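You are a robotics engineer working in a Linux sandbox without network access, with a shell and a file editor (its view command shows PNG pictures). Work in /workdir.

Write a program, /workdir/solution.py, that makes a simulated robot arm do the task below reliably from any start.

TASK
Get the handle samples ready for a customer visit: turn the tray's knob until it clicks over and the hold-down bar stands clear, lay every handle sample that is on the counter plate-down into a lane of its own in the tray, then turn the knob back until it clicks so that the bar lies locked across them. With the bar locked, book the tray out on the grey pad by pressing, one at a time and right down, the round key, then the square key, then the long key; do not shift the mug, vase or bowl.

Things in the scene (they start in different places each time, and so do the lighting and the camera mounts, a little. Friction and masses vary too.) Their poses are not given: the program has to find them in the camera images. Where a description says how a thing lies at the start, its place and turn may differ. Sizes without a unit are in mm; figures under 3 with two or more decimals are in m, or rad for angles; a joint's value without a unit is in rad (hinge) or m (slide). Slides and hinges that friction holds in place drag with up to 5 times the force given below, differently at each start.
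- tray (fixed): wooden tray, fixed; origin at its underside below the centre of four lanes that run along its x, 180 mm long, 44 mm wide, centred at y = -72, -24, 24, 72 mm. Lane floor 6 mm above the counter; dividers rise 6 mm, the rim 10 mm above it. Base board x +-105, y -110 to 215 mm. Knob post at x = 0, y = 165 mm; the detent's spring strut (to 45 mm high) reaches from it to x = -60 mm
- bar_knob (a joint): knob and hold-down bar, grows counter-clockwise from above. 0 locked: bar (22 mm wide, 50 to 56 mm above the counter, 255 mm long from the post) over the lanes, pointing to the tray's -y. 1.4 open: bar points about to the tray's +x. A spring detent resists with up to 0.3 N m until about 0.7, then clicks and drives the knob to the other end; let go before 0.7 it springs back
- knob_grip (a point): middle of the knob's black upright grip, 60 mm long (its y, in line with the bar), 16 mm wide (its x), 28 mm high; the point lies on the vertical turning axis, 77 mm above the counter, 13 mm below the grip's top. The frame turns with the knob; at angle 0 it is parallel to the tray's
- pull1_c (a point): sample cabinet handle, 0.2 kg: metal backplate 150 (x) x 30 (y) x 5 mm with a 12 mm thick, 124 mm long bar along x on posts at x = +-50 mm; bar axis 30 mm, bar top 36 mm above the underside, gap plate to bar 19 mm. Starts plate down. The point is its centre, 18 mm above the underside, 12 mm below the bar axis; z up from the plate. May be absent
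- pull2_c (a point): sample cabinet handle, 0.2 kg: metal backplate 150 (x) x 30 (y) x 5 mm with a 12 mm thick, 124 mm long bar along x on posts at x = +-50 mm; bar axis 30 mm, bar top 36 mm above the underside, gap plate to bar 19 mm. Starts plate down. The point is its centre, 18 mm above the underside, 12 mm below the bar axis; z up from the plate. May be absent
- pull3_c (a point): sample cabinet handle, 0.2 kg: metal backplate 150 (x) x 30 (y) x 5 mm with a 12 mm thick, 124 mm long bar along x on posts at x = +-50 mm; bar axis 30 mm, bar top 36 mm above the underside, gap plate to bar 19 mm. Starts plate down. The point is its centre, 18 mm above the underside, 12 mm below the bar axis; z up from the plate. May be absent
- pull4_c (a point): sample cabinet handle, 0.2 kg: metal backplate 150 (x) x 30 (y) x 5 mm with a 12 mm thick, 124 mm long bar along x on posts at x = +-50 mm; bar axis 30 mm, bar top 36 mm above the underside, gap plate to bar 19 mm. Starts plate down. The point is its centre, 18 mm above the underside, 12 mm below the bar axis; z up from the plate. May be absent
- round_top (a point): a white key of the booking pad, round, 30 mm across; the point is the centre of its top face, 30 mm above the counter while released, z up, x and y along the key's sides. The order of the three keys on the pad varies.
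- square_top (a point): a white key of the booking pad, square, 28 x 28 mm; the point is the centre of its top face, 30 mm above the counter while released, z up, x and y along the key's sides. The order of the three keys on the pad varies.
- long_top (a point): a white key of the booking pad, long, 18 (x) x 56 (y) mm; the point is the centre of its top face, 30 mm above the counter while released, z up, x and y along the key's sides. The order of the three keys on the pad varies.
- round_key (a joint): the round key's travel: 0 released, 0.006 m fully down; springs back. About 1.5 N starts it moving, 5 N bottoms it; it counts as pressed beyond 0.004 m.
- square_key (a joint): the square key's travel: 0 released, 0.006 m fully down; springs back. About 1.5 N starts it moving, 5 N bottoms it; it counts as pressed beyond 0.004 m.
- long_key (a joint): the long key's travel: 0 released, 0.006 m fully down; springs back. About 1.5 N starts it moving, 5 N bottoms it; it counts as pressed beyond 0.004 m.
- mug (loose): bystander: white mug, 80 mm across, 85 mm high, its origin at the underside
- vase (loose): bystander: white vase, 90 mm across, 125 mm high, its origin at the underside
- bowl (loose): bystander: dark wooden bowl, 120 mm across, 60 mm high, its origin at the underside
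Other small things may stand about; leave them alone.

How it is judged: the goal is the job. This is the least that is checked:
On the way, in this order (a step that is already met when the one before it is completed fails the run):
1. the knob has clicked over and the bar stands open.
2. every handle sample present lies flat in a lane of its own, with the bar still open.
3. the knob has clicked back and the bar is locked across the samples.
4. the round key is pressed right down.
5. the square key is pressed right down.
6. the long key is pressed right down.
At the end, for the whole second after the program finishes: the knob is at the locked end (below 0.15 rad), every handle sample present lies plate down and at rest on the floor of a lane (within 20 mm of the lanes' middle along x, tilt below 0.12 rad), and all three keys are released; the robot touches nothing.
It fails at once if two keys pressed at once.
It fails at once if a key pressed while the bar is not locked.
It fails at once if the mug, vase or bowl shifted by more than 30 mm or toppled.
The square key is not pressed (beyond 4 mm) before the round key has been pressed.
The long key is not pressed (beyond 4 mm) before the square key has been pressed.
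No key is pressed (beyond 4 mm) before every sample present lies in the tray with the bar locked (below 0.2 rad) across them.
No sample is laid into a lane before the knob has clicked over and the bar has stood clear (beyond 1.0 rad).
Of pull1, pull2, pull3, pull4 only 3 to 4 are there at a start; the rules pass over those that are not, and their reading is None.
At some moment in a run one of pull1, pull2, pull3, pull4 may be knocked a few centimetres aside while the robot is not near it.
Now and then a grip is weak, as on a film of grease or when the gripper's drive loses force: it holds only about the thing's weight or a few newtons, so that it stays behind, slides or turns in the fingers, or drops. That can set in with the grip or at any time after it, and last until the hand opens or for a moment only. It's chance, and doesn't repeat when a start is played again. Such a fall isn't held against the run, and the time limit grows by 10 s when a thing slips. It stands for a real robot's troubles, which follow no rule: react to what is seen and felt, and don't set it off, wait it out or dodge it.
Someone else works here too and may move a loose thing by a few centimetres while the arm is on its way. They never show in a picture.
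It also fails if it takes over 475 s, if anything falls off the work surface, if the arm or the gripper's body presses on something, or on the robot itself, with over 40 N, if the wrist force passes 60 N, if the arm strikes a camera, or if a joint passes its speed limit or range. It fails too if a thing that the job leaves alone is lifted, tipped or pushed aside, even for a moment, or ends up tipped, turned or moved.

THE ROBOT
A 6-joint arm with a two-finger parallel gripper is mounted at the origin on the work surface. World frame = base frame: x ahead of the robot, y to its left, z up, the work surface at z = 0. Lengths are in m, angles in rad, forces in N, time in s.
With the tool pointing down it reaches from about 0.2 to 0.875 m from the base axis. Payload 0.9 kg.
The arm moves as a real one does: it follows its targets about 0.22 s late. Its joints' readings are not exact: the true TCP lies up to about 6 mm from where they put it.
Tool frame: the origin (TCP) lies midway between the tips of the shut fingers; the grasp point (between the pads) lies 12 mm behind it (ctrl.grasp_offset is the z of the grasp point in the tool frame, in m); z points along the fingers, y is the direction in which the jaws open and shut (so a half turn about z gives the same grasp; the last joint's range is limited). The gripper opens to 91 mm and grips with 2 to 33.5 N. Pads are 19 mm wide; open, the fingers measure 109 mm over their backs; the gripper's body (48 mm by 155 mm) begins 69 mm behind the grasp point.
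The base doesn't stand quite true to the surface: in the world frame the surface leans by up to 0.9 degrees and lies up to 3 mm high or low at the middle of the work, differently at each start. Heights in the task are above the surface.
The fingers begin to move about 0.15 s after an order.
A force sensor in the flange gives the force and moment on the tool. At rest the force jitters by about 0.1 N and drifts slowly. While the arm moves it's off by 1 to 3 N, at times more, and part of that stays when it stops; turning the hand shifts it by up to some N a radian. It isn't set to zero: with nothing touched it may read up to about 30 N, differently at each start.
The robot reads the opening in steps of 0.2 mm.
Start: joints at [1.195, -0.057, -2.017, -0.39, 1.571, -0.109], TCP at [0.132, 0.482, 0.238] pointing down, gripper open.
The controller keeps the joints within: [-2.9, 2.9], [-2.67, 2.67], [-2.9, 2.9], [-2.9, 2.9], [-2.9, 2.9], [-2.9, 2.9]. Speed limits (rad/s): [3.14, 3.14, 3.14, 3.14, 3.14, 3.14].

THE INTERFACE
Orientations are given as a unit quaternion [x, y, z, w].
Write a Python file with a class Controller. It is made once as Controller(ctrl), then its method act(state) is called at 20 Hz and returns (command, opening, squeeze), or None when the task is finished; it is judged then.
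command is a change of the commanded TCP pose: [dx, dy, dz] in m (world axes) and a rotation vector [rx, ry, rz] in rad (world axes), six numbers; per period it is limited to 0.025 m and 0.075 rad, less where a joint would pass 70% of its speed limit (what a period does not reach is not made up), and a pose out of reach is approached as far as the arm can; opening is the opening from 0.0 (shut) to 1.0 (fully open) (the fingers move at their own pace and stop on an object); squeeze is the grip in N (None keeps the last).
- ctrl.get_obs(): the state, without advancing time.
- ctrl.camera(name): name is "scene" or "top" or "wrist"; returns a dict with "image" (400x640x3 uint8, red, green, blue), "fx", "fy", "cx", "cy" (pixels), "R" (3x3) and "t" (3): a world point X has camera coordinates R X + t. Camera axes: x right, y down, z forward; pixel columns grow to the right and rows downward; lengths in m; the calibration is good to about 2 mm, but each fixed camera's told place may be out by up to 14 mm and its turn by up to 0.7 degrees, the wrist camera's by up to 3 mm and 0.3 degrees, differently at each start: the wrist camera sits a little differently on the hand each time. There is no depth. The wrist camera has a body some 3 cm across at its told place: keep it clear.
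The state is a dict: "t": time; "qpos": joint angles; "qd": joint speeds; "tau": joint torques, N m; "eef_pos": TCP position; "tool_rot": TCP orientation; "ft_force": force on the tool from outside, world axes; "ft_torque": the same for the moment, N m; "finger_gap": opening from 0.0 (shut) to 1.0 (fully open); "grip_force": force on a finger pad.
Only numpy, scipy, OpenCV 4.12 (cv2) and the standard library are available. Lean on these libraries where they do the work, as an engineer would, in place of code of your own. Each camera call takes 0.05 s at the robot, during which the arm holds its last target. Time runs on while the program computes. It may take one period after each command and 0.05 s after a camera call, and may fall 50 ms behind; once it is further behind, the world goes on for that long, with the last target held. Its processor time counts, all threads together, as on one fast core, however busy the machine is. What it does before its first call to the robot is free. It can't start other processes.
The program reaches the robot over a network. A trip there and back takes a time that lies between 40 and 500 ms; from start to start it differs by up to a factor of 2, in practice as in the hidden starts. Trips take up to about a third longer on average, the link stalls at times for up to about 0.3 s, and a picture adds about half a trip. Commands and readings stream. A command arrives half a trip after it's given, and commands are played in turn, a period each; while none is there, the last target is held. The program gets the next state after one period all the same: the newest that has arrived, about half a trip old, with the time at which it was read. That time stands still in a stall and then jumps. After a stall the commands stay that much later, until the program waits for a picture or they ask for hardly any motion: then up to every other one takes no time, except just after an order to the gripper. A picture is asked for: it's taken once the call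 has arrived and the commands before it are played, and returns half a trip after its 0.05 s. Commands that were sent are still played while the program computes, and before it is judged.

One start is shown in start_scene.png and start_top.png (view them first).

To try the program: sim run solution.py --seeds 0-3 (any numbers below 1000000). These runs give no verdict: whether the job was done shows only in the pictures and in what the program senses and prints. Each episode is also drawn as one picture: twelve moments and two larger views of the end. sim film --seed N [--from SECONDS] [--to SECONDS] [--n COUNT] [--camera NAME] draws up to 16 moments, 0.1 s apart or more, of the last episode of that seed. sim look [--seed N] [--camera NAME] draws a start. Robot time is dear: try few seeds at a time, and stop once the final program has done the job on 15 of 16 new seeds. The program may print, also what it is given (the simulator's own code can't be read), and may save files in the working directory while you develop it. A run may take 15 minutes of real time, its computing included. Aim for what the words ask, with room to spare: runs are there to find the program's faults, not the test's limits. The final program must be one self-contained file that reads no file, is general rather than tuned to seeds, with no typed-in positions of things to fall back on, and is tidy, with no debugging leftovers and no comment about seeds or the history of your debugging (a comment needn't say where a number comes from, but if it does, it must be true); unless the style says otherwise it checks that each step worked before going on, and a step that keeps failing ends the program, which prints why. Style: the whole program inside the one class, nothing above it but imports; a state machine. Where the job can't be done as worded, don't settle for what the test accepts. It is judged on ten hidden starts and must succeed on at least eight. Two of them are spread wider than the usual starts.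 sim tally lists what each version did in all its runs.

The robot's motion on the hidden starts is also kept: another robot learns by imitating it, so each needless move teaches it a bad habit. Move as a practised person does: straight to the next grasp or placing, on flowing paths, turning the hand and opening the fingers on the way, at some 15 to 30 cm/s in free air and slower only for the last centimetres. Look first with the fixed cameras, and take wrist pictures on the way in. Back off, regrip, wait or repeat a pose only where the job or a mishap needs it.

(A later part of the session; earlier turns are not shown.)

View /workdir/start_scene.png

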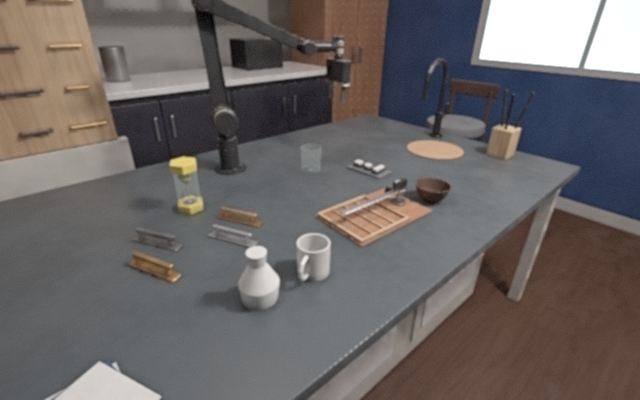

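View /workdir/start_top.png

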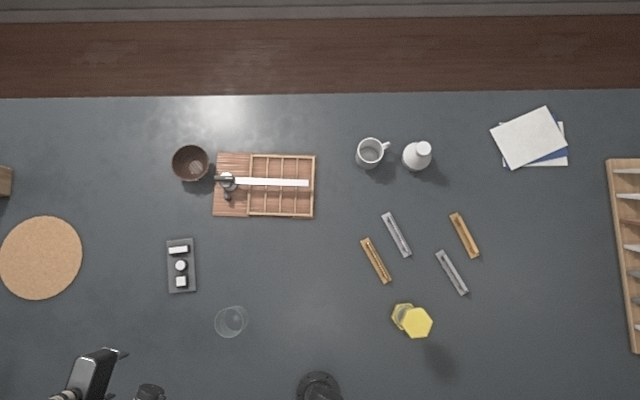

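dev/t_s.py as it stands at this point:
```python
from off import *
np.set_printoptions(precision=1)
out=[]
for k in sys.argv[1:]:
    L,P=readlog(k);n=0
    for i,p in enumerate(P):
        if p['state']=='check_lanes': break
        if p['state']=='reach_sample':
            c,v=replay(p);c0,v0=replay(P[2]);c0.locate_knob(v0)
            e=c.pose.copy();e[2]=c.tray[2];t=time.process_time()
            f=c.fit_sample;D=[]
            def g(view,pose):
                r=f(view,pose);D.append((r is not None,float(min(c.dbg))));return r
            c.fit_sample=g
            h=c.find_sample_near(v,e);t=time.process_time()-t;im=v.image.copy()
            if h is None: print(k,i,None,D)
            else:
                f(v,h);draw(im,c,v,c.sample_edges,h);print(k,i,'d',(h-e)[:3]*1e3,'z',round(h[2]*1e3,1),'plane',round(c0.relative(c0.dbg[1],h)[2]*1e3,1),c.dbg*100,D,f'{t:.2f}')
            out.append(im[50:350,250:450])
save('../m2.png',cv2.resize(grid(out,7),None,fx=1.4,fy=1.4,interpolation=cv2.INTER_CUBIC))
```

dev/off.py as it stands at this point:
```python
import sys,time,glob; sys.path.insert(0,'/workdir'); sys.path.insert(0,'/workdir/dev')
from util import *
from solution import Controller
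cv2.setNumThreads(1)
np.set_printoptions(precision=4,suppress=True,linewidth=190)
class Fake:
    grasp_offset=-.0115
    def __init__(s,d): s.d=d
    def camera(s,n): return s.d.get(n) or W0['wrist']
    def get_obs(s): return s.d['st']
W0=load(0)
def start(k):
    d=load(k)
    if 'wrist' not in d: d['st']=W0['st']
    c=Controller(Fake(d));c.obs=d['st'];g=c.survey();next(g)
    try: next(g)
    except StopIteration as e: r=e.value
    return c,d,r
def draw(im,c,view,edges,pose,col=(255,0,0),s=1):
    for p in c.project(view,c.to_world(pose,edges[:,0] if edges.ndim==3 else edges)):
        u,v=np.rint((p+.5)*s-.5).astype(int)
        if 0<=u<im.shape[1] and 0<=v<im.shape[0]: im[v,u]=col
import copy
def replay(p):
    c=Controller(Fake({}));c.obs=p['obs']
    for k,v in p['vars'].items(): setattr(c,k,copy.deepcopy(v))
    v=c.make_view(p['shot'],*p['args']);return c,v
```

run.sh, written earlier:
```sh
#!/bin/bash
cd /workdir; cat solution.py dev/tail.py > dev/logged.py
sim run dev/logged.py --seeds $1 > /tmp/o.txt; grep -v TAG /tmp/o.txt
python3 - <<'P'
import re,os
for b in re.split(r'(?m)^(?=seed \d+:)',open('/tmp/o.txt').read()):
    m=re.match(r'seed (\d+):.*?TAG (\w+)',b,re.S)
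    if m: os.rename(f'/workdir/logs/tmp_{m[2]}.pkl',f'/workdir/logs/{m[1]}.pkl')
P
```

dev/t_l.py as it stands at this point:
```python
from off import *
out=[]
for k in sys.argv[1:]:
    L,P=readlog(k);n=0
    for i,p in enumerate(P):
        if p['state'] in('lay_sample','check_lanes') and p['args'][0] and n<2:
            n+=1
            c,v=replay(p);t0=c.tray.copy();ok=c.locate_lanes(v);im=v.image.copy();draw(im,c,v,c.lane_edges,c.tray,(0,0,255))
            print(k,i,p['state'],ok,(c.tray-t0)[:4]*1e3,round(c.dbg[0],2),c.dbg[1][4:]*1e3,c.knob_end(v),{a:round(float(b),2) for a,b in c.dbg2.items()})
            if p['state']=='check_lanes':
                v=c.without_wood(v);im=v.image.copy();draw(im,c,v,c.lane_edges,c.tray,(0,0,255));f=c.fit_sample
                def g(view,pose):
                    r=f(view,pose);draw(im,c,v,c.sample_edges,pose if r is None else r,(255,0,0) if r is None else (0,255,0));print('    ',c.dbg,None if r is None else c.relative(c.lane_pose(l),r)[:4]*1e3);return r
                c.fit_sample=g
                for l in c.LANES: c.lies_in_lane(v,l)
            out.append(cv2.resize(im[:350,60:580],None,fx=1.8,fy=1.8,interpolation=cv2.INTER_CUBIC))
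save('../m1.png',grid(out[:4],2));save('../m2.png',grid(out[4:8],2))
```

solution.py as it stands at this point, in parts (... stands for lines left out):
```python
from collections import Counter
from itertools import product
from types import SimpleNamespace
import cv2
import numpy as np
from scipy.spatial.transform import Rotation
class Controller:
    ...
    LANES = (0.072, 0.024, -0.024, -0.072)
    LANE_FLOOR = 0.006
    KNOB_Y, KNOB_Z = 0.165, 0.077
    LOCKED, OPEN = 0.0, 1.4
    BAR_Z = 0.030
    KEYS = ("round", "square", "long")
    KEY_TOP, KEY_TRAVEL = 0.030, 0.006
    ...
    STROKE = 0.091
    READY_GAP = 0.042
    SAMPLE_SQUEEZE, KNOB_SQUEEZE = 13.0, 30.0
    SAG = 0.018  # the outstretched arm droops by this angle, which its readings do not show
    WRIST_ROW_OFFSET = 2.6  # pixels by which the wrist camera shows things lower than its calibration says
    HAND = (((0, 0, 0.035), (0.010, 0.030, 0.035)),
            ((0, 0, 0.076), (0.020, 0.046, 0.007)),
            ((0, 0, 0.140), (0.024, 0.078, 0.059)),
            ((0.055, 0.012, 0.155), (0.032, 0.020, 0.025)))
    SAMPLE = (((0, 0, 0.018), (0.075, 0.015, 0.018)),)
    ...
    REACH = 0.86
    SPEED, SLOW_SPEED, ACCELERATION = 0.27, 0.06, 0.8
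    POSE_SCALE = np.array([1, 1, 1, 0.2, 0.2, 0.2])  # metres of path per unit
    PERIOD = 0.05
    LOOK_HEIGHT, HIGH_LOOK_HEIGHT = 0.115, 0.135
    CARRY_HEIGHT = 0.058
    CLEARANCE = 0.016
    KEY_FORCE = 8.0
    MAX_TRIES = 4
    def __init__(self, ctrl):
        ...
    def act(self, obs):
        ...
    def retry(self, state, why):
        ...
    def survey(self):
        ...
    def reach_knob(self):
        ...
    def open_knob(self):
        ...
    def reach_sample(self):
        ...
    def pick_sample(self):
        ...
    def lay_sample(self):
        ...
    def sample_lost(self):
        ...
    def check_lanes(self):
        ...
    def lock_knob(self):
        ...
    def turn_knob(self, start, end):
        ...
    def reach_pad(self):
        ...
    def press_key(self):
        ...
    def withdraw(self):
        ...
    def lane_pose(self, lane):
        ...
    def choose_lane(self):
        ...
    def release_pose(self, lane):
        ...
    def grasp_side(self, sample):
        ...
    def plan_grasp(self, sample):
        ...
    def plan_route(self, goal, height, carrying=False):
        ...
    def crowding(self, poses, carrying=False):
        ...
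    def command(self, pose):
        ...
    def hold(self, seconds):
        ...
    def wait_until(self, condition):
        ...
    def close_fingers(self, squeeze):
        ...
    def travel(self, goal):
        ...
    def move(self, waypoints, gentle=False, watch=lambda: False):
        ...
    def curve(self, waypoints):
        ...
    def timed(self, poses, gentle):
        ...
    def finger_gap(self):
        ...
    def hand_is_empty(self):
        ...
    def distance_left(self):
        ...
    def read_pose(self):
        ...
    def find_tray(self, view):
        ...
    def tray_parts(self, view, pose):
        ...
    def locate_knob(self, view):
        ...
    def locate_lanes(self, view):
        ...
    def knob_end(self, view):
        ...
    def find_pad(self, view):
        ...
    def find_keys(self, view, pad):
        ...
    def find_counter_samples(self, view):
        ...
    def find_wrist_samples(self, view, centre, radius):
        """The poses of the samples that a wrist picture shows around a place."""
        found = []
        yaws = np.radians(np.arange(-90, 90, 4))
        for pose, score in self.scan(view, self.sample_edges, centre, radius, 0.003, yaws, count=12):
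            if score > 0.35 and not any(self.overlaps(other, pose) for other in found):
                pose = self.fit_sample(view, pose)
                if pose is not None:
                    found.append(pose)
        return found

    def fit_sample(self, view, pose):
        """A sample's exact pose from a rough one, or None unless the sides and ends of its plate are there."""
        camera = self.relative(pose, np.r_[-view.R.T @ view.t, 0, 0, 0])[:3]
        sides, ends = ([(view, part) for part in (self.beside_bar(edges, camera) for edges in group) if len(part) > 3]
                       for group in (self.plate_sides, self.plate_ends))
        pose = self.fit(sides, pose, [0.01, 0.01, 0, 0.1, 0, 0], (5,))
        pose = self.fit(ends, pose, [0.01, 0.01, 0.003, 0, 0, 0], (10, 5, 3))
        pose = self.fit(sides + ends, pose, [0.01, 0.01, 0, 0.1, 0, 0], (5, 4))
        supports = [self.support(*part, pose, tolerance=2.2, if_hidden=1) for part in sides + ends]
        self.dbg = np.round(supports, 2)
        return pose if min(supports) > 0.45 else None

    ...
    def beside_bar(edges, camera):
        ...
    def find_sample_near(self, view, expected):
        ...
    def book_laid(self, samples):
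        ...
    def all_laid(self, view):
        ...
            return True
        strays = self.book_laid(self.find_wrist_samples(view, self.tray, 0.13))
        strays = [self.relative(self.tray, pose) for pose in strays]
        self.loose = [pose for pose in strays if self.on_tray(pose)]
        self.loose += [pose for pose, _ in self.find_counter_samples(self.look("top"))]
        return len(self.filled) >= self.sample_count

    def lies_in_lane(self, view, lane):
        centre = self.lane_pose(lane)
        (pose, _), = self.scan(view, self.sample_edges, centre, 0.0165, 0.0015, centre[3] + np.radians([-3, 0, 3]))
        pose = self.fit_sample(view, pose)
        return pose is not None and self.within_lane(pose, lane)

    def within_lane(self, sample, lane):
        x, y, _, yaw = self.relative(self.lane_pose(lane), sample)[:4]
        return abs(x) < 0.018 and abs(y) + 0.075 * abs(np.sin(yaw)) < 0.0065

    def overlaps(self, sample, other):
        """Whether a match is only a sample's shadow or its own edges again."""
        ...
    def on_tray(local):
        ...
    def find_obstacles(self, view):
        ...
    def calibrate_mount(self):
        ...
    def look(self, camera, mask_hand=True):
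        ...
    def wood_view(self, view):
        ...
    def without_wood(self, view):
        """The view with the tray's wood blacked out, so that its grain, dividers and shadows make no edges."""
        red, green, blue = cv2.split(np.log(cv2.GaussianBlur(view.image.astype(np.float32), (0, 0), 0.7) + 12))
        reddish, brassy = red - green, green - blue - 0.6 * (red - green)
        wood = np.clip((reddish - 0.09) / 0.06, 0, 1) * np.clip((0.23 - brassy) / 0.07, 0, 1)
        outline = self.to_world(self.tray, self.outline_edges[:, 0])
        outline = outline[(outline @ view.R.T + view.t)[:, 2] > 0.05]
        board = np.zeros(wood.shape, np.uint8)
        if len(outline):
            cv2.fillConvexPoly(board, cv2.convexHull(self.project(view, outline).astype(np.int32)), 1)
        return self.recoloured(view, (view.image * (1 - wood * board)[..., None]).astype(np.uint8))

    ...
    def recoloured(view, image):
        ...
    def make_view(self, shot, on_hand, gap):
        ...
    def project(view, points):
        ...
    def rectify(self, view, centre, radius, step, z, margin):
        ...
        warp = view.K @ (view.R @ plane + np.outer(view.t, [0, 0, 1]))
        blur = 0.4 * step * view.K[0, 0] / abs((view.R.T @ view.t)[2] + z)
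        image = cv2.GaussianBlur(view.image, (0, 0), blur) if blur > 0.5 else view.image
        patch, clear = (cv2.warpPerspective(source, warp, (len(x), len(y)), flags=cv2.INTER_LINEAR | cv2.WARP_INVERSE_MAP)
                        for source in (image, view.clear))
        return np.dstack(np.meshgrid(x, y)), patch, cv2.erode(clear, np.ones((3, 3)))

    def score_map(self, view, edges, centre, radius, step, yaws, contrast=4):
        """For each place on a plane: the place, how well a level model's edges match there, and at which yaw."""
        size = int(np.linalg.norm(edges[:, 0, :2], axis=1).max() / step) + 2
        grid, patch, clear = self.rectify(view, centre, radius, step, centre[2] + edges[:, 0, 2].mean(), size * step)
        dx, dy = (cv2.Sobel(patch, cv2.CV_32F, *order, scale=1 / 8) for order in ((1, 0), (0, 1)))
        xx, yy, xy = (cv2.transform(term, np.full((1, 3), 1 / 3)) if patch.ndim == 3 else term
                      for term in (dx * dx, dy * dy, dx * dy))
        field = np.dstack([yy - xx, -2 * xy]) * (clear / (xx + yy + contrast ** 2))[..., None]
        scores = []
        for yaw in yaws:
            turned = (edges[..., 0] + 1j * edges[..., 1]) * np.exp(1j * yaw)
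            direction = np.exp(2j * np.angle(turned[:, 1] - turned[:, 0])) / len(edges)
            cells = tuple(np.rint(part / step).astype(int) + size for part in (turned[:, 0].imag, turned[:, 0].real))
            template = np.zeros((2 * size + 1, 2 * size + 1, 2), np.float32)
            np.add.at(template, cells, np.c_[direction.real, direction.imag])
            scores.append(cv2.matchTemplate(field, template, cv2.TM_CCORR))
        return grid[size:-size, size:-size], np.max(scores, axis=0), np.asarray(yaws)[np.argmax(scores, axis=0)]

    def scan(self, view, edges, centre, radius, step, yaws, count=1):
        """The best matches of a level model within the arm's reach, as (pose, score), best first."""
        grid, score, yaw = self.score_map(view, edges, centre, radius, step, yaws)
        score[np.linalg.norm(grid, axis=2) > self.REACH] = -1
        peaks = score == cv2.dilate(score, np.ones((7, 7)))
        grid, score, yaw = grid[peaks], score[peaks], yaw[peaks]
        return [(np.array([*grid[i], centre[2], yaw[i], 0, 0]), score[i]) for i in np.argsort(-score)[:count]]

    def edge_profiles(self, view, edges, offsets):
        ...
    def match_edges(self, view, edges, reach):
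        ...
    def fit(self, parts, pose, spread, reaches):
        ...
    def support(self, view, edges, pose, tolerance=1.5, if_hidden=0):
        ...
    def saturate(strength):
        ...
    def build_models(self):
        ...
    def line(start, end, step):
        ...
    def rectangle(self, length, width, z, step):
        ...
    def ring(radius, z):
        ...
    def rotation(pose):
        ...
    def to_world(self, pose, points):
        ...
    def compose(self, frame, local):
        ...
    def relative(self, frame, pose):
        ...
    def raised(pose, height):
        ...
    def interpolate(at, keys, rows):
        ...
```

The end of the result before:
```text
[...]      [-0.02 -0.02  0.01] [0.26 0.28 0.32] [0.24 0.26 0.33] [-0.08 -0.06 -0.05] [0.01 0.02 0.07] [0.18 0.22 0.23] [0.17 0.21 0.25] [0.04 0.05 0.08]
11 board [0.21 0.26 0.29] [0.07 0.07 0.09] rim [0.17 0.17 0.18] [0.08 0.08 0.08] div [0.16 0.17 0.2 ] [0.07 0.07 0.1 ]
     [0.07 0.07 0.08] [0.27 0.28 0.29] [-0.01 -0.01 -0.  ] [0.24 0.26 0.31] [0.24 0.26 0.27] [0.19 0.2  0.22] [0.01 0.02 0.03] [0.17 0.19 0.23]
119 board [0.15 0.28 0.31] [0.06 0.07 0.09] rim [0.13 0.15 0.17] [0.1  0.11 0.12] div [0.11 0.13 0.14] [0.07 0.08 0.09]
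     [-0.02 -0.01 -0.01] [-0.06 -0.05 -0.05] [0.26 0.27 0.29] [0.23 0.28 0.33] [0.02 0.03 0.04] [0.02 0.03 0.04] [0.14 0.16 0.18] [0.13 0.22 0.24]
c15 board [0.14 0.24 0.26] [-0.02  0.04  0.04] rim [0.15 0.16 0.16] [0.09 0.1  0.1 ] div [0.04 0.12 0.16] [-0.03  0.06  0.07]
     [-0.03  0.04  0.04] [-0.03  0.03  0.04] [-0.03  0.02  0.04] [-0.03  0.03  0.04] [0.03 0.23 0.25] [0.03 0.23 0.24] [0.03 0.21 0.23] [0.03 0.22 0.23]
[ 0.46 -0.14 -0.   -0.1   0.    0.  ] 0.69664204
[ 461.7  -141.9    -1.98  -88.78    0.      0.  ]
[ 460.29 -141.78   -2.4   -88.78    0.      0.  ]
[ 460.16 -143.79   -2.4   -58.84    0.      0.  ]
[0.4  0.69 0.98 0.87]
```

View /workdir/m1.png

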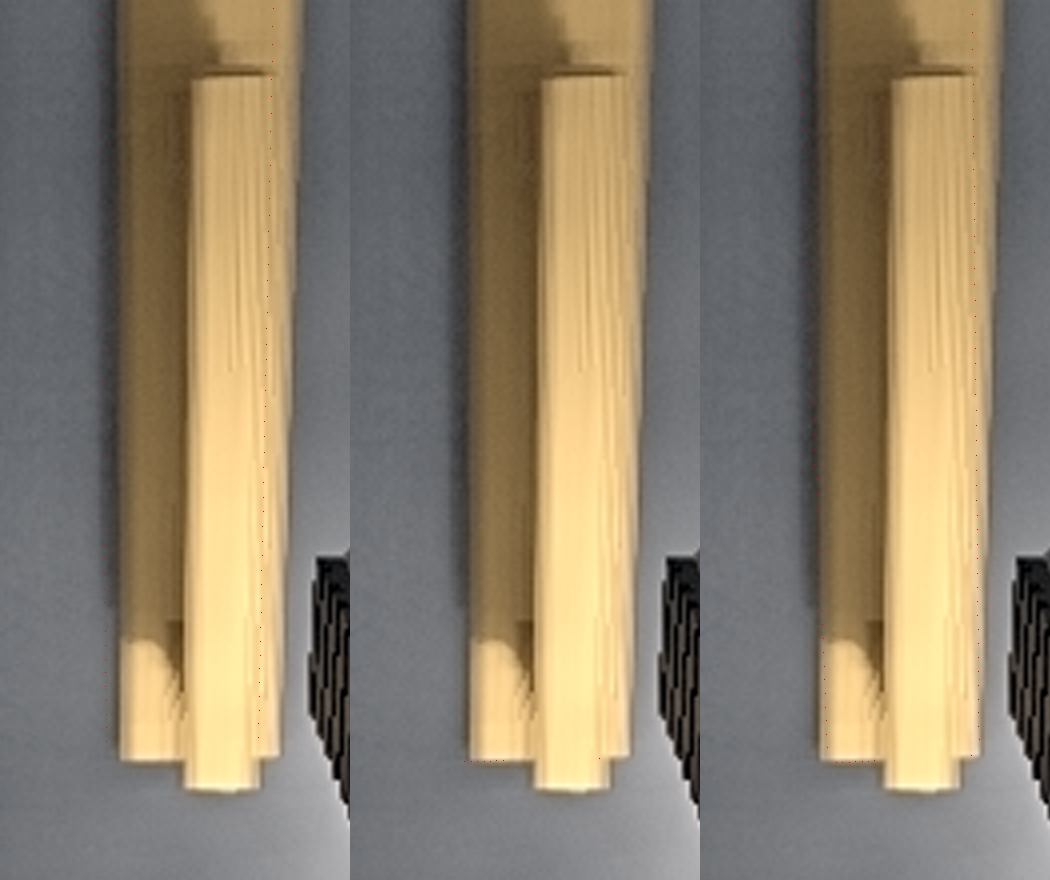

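```bash
cd /workdir; python3 - <<'E'
s=open('solution.py').read()
def between(a,b,new):
    global s
    i=s.index(a);j=s.index(b,i);s=s[:i]+new+s[j:]
s=s.replace('''    def fit_sample(self, view, pose):
        """A sample's exact pose from a rough one, or None unless the sides and ends of its plate are there."""
''','''    def fit_sample(self, view, pose, radius):
        """A sample's exact pose from a rough one, or None unless the sides and ends of its plate are there."""
        yaws = pose[3] + np.radians(np.arange(-3, 3.1, 1.5))
        (pose, _), = self.scan(view, self.sample_edges, pose, radius, 0.0012, yaws, contrast=15)
''')
s=s.replace("pose = self.fit_sample(view, pose)\n                if","pose = self.fit_sample(view, pose, 0.007)\n                if")
between("    def lies_in_lane(","    def within_lane(",'''    def lies_in_lane(self, view, lane):
        pose = self.fit_sample(view, self.lane_pose(lane), 0.017)
        return pose is not None and self.within_lane(pose, lane)

''')
s=s.replace("pose = self.fit(sides, pose, [0.01, 0.01, 0, 0.1, 0, 0], (5,))\n        ","")
s=s.replace("[0.01, 0.01, 0, 0.1, 0, 0], (5, 4))","[0.01, 0.01, 0, 0.1, 0, 0], (4, 3))")
s=s.replace("def scan(self, view, edges, centre, radius, step, yaws, count=1):","def scan(self, view, edges, centre, radius, step, yaws, count=1, contrast=4):").replace("self.score_map(view, edges, centre, radius, step, yaws)\n","self.score_map(view, edges, centre, radius, step, yaws, contrast)\n").replace("step, yaws, contrast=4):\n        \"\"\"For each","step, yaws, contrast):\n        \"\"\"For each")
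between("        reddish, brassy =","        outline = self.to_world",'''        steel, brass = red - green < 0.095, green - blue - 0.6 * (red - green) > 0.175
        metal = cv2.morphologyEx((steel | brass).astype(np.uint8), cv2.MORPH_CLOSE, np.ones((2, 2)))
        metal = cv2.morphologyEx((steel | brass).astype(np.uint8), cv2.MORPH_OPEN, np.ones((7, 7)))
''')
s=s.replace("        metal = cv2.morphologyEx((steel | brass).astype(np.uint8), cv2.MORPH_CLOSE, np.ones((2, 2)))\n","")
s=s.replace("board = np.zeros(wood.shape, np.uint8)","board = np.zeros_like(metal)")
s=s.replace("(view.image * (1 - wood * board)[..., None]).astype(np.uint8))","view.image * (metal | 1 - board)[..., None])")
open('solution.py','w').write(s)
E
cd dev; sed -i 's/def g(view,pose)/def g(view,pose,*a)/; s/r=f(view,pose)/r=f(view,pose,*a)/; s/f(v,h);/f(v,h,.002);/' t_l.py t_s.py;  python3 t_l.py 3 6 11 119 | grep -v lay_s; python3 t_s.py 3 6 11 119
```

```text
3 7 check_lanes True [-2.111   4.0217  2.3913 -1.4201] 0.74 [-7.0895  1.4668] 1.4 {0.0: 0.08, 1.4: 0.54}
     [0.88 0.   0.  ] None
     [0.96 0.99 0.99 0.99] [-0.95   -4.0171 -2.7058  5.5669]
     [0.96 0.99 0.98 0.95] [ 1.4816 -5.7229 -1.5282  1.6064]
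     [1.   1.   0.99] [ 1.0507 -5.4429  0.0001 -3.1815]
6 8 check_lanes True [-3.0028 -3.4711  2.0694 -0.5555] 0.68 [ 8.3896 -1.7033] 1.4 {0.0: 0.14, 1.4: 0.76}
     [1.   1.   0.99] [-0.0939  2.4176  0.7116 -5.9605]
     [0.99 0.98 1.   0.89] [ 0.7096  1.7321  2.8373 -3.0019]
     [0.99 0.98 1.   0.97] [3.1133 2.5735 1.3647 2.9965]
     [0.99 1.   0.99] [ 1.128   1.8648  0.0001 -0.2796]
119 8 check_lanes True [-3.3519 -3.4546  2.5396 -3.8385] 0.64 [4.2335 3.16  ] 1.4 {0.0: 0.12, 1.4: 0.93}
     [0.99 1.   0.98] [13.7863 -6.1621 -1.312   5.7565]
     [1.   0.98 1.   0.99] [ 0.1581  3.3166 -1.2547  2.3648]
     [0.99 0.98 0.99 0.98] [ 1.3766  3.3646 -0.5339  5.6232]
     [0.98 1.   0.94] [ 1.7006  3.2238 -0.     -2.8547]
3 3 d [-27.1  24.5  -0.8] z -1.9 plane -0.4 [97. 98. 94. 98.] [(True, 0.93)] 0.09
3 5 d [-9.6  8.7 -1.1] z -5.6 plane -3.8 [93. 91. 93. 98.] [(True, 0.91), (False, 0.14)] 0.10
3 6 d [-14.    9.3   0.4] z -4.1 plane -2.8 [97. 97. 91. 98.] [(True, 0.91)] 0.09
6 3 d [-9.6  6.  -0.1] z 3.9 plane -2.8 [99. 99. 98. 99.] [(True, 0.98)] 0.09
6 5 d [-3.8  6.5  4.7] z 6.1 plane -0.7 [73. 98. 98. 98.] [(True, 0.67)] 0.09
6 6 d [ 4.1 69.4  0.6] z 2.1 plane -5.3 [98. 98. 93. 96.] [(True, 0.93)] 0.09
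6 7 d [-5.8  9.9  3.8] z 5.3 plane -2.8 [96. 99. 97. 99.] [(True, 0.96)] 0.09
11 3 d [-7.8 -0.9 -0.1] z -2.1 plane -1.9 [94. 80. 98. 96.] [(True, 0.8), (False, 0.0)] 0.10
11 5 d [-11.7   4.9   2.9] z 0.9 plane -1.5 [99. 98. 93. 95.] [(True, 0.93)] 0.09
11 7 d [-9.6  4.6  2.6] z -0.2 plane -3.6 [92. 96. 98. 96.] [(True, 0.92)] 0.09
119 3 d [-6.1  5.6 -1.1] z -0.4 plane -1.7 [99. 99. 99. 98.] [(True, 0.98)] 0.09
119 5 d [-6.5  1.5 -0. ] z -1.8 plane -3.2 [96. 98. 99. 93.] [(True, 0.93), (False, 0.24), (False, 0.07)] 0.12
119 6 d [-10.1   1.1   0.3] z -1.4 plane -2.9 [91. 97. 96. 87.] [(True, 0.87)] 0.09
119 7 d [-36.   -4.5  -0.3] z -2.0 plane -3.6 [97. 97. 98. 99.] [(True, 0.97)] 0.09
```

```bash
cd /workdir; dev/run.sh 0,3,11,119
```

```text
seed 0: ran (67.38 s, 1.31 s of it while the program computed)
  peaks (forces smoothed over 0.04 s; joint_speed as a share of its limit): {'wrist_N': 25.53, 'joint_speed': 0.45}; upsets: ['pull1 knocked at 49.2 s']
  printed:
    round [0.47658    0.5320972  0.03575847]
    square [0.44162999 0.49783704 0.03575847]
    long [0.39634108 0.4773191  0.03575847]
    The samples are locked in the tray and the tray is booked out.
seed 3: ran (53.69 s, 1.25 s of it while the program computed)
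  peaks (forces smoothed over 0.04 s; joint_speed as a share of its limit): {'wrist_N': 24.8, 'joint_speed': 0.47}; upsets: ['pull1 was moved 25 mm at 11.1 s', 'pull4 knocked at 35.7 s']
  printed:
    round [0.5048494  0.28167203 0.02771515]
    square [0.59302908 0.24273728 0.02771515]
    long [0.54988932 0.26446907 0.02771515]
    The samples are locked in the tray and the tray is booked out.
seed 11: ran (68.73 s, 2.2 s of it while the program computed)
  peaks (forces smoothed over 0.04 s; joint_speed as a share of its limit): {'wrist_N': 23.52, 'joint_speed': 0.44}; upsets: ['pull4 knocked at 22.5 s']
  printed:
    34.5 s: not every sample lies in a lane; trying again.
    41.7 s: no loose sample where one was expected.
    44.7 s: no loose sample where one was expected.
    round [0.61000611 0.29811086 0.02792427]
    square [0.56674478 0.31802924 0.02792427]
    long [0.52644114 0.34400097 0.02792427]
    The samples are locked in the tray and the tray is booked out.
seed 119: ran (63.11 s, 1.38 s of it while the program computed)
  peaks (forces smoothed over 0.04 s; joint_speed as a share of its limit): {'wrist_N': 27.31, 'joint_speed': 0.46}; upsets: ['pull1 was moved 27 mm at 12.7 s', 'pull3 knocked at 37.3 s']
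  printed:
    round [0.50809793 0.35268198 0.03060809]
    square [0.55536045 0.3417081  0.03060809]
    long [0.60192936 0.3285635  0.03060809]
    The samples are locked in the tray and the tray is booked out.
seed 0 drawn, picture: /workdir/pics/film_156_0.png
seed 3 drawn, picture: /workdir/pics/film_156_3.png
seed 11 drawn, picture: /workdir/pics/film_156_11.png
seed 119 drawn, picture: /workdir/pics/film_156_119.png
4 run
```

```bash
cd /workdir/dev; cat > t_key.py <<'E'
from off import *
import itertools
np.set_printoptions(precision=1)
for k in sys.argv[1:]:
    L,P=readlog(k);f0=None
    print(k,end=': ')
    for s,g in itertools.groupby(L,lambda r:r[0]):
        g=list(g)
        if 'knob' in s and 'reach' not in s:
            F=np.array([r[1]['ft_force']-g[3][1]['ft_force'] for r in g]);print(s,F[-25],F[-1],end=' ')
    print()
    p=[p for p in P if p['state']=='reach_pad'][0];c,v=replay(p);pad=c.compose(c.tray,c.pad);ks=c.find_keys(v,pad)
    K=[r for r in L if r[0] in('press_key','withdraw')];f0=K[3][1]['ft_force'][2]
    for n,t in ks:
        R=np.array([(r[1]['eef_pos'][2]*1e3,r[1]['ft_force'][2]-f0,r[1]['t']) for r in K if np.linalg.norm(r[1]['eef_pos'][:2]-t[:2])<.006]);R=R[:R[:,0].argmin()+1];R=R[R[:,0]<t[2]*1e3+5]
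        q=c.fit([(v,c.key_edges[n])],np.r_[t-[0,0,.03],pad[3:]],[.005,.005,.02,.05,0,0],(3,2,2))
        print('  ',n,'est',round(t[2]*1e3,1),'own',round(q[2]*1e3+30,1),'z@F',[(f,round(float(R[np.argmax(R[:,1]>f),0]),1)) for f in(1.2,2,3,4,5,6,8,12) if R[:,1].max()>f],'max',round(R[:,1].max(),1),round(R[-1,0],1))
    c0,v0=replay(P[2]);c0.locate_knob(v0);print('   plane',(c0.compose(c0.dbg[1],c.pad)[2]+.03)*1e3,'padfit',(c.fit([(v,c.pad_edges)],pad,[.01,.01,.02,.05,0,0],(12,8,4,2))[2]+.03)*1e3)
E
python3 t_key.py 0 3 11 119; python3 t_l.py 0 3 11 119; python3 t_s.py 0 3 11 119
```

View /workdir/pics/film_156_11.png

View /workdir/pics/film_156_119.png

```text
0: open_knob [-0.4 -0.   1.4] [-5.9 -3.8 13.7] lock_knob [-7.2 -2.8  7.5] [-13.9  -9.9  10.3] 
   round est 35.8 own 31.0 z@F [(1.2, 39.9), (2, 39.1), (3, 37.8), (4, 35.9), (5, 34.5), (6, 34.5), (8, 34.5), (12, 34.3)] max 16.8 34.2
   square est 35.8 own 36.2 z@F [(1.2, 39.7), (2, 38.1), (3, 36.4), (4, 35.2), (5, 34.2), (6, 34.1), (8, 34.1), (12, 34.0)] max 18.5 33.8
   long est 35.8 own 36.7 z@F [(1.2, 39.5), (2, 38.4), (3, 36.6), (4, 35.4), (5, 34.5), (6, 33.9), (8, 33.8), (12, 33.7)] max 16.7 33.6
   plane 35.7306313195946 padfit 41.309569775166395
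3: open_knob [ 2.3 -0.2 -2.1] [-8.4 -3.4 11.5] lock_knob [-5.2 -1.5  6.7] [-2.  -1.2  1.1] 
   round est 27.7 own 21.4 z@F [(1.2, 31.1), (2, 30.2), (3, 28.3), (4, 25.8), (5, 24.9), (6, 24.9), (8, 24.8), (12, 24.7)] max 20.5 24.5
   square est 27.7 own 30.3 z@F [(1.2, 31.9), (2, 30.8), (3, 29.6), (4, 27.4), (5, 26.2), (6, 26.2), (8, 26.1), (12, 25.9)] max 17.8 25.8
   long est 27.7 own 31.1 z@F [(1.2, 31.6), (2, 30.5), (3, 28.5), (4, 27.5), (5, 25.6), (6, 25.6), (8, 25.5), (12, 25.3)] max 17.9 25.2
   plane 27.450870863474268 padfit 43.88562135771793
11: open_knob [ 4.6  0.8 -4.2] [-13.9  -5.5  13.9] lock_knob [-1.2 -1.   2.2] [-7.6 -3.9 11.9] 
   round est 27.9 own 20.9 z@F [(1.2, 29.2), (2, 27.9), (3, 26.7), (4, 25.6), (5, 23.4), (6, 23.0), (8, 23.0), (12, 22.8)] max 17.4 22.7
   square est 27.9 own 26.0 z@F [(1.2, 28.8), (2, 27.7), (3, 26.0), (4, 24.7), (5, 23.3), (6, 22.6), (8, 22.6), (12, 22.5)] max 17.9 22.3
   long est 27.9 own 24.3 z@F [(1.2, 28.3), (2, 27.0), (3, 25.7), (4, 24.5), (5, 22.9), (6, 22.2), (8, 22.2), (12, 22.0)] max 17.2 21.9
   plane 24.740386943166545 padfit 30.679648716219294
119: open_knob [ 1.2 -0.4 -0.9] [-15.8  -5.2  14.5] lock_knob [-4.8 -0.5  4.2] [-10.5  -0.1   6.1] 
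   round est 30.6 own 23.8 z@F [(1.2, 34.4), (2, 32.9), (3, 31.2), (4, 29.6), (5, 28.2), (6, 28.2), (8, 28.1), (12, 28.0)] max 22.0 27.8
   square est 30.6 own 32.2 z@F [(1.2, 33.4), (2, 32.7), (3, 30.9), (4, 30.1), (5, 28.3), (6, 28.3), (8, 28.3), (12, 28.2)] max 20.5 27.9
0 4 lay_sample True [-0.0968  0.4246  1.9232 -2.2218] 0.8 [  5.2206 -21.6802] 1.4 {0.0: 0.12, 1.4: 0.51}
0 8 check_lanes True [-0.5049 -2.4554 -3.0913  1.7681] 0.72 [1.5288 3.4071] 1.4 {0.0: 0.2, 1.4: 0.69}
     [0.99 1.   0.99] [-0.9269  0.3743 -0.5723  5.49  ]
     [0.99 1.   1.   0.99] [-0.2906 -0.2867 -2.0765  2.8005]
     [0.98 0.99 0.99 0.94] [-0.0901 -0.4905 -0.7228  5.1318]
     [0.99 1.   0.89] [ 0.4953 -0.0223 -0.0004 13.4748]
3 4 lay_sample True [-0.7325 -2.8405  1.4941 -1.2938] 0.69 [-1.4564 -2.2462] 1.4 {0.0: 0.29, 1.4: 0.71}
3 7 check_lanes True [-0.45   -0.1431 -1.3641  0.4753] 0.72 [-6.141   2.8115] 1.4 {0.0: 0.18, 1.4: 0.52}
     [0.87 1.   0.  ] None
     [0.97 0.99 0.98 0.99] [-0.4831 -0.1008 -2.4465 -1.1209]
     [0.98 0.99 0.98 0.95] [ -0.8837  -0.7583  -1.247  -11.1988]
     [1.   1.   0.99] [ 0.6606 -1.6628 -0.0003  2.9465]
11 4 lay_sample True [-0.6833 -1.6814  3.6975  3.3398] 0.78 [-1.2669  5.9983] None {0.0: 0.17, 1.4: 0.44}
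11 7 check_lanes True [-0.1669 -1.2742 -4.1975 -3.3019] 0.72 [-2.4246 -9.2107] 1.4 {0.0: 0.11, 1.4: 0.9}
     [0.95 1.   0.  ] None
     [0.99 0.96 0.99 0.97] [12.7745  7.2401 -0.5971 -4.1608]
     [1.   0.99 1.   0.99] [-0.4059  1.3581 -0.6296 13.9326]
     [0.96 1.   0.98] [ 1.0865  0.0088 -0.0012 -4.1584]
119 4 lay_sample True [-0.3822 -0.406   2.7759 -2.3997] 0.76 [  7.5842 -20.4184] 1.4 {0.0: 0.21, 1.4: 0.47}
119 8 check_lanes True [-0.9343 -2.1967 -3.4229  2.3616] 0.7 [3.5612 3.0627] 1.4 {0.0: 0.11, 1.4: 0.95}
     [0.99 1.   0.98] [14.2812 -5.7251 -1.1672  2.7685]
     [1.   0.98 1.   0.99] [-1.1584  1.8295 -1.2989 -5.6356]
     [0.99 0.98 1.   0.97] [ 2.308   1.1496 -1.8761 -1.9361]
     [0.99 1.   0.94] [1.4369 0.1881 0.0002 7.1278]
0 3 d [-4.3 -2.2 -4.8] z 2.2 plane -5.6 [96. 98. 95. 98.] [(True, 0.95)] 0.09
0 5 d [-4.8 -3.9 -7.7] z 1.1 plane -7.0 [99. 99. 98. 99.] [(True, 0.98)] 0.09
0 6 d [-3.6 -3.2 -8. ] z 0.9 plane -7.5 [97. 96. 94. 98.] [(True, 0.93)] 0.09
0 7 d [-8.3 -3.6 -8.1] z 0.8 plane -8.1 [96. 98. 95. 98.] [(True, 0.95)] 0.09
3 3 d [-17.5  21.    0.3] z -2.1 plane -0.3 [97. 98. 93. 98.] [(True, 0.93)] 0.08
3 5 d [-2.1 -0.5 -4.5] z -5.4 plane -3.1 [93. 92. 90. 98.] [(True, 0.9)] 0.09
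3 6 d [-2.5  2.2 -3.2] z -4.1 plane -2.3 [97. 98. 94. 98.] [(True, 0.94)] 0.09
11 3 d [-4.3 -8.8 -0.6] z -2.5 plane -2.5 [98. 92. 98. 95.] [(True, 0.92), (False, 0.0)] 0.10
11 5 d [-9.4 -4.4 -2.7] z -0.8 plane -3.5 [99. 98. 96. 98.] [(True, 0.96)] 0.08
11 6 d [-9.3 -5.8 -2.3] z -0.4 plane -4.2 [97. 98. 98. 97.] [(True, 0.97)] 0.09
119 3 d [-4.9 -2.  -2.4] z -1.2 plane -3.4 [99. 99. 99. 99.] [(True, 0.99)] 0.09
119 5 d [-4.4 -2.7 -5.4] z -1.4 plane -3.6 [96. 98. 99. 94.] [(True, 0.94), (False, 0.23), (False, 0.06), (False, 0.05)] 0.13
119 6 d [-1.8 -4.7 -5.8] z -1.8 plane -4.0 [90. 97. 98. 91.] [(True, 0.9)] 0.08
119 7 d [-33.  -11.7  -5.3] z -1.2 plane -4.0 [98. 99. 98. 99.] [(True, 0.97)] 0.08
Traceback (most recent call last):
  File "/workdir/dev/t_key.py", line 15, in <module>
    R=np.array([(r[1]['eef_pos'][2]*1e3,r[1]['ft_force'][2]-f0,r[1]['t']) for r in K if np.linalg.norm(r[1]['eef_pos'][:2]-t[:2])<.006]);R=R[:R[:,0].argmin()+1];R=R[R[:,0]<t[2]*1e3+5]
                                                                                                                                              ~^^^^^
IndexError: too many indices for array: array is 1-dimensional, but 2 were indexed
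```

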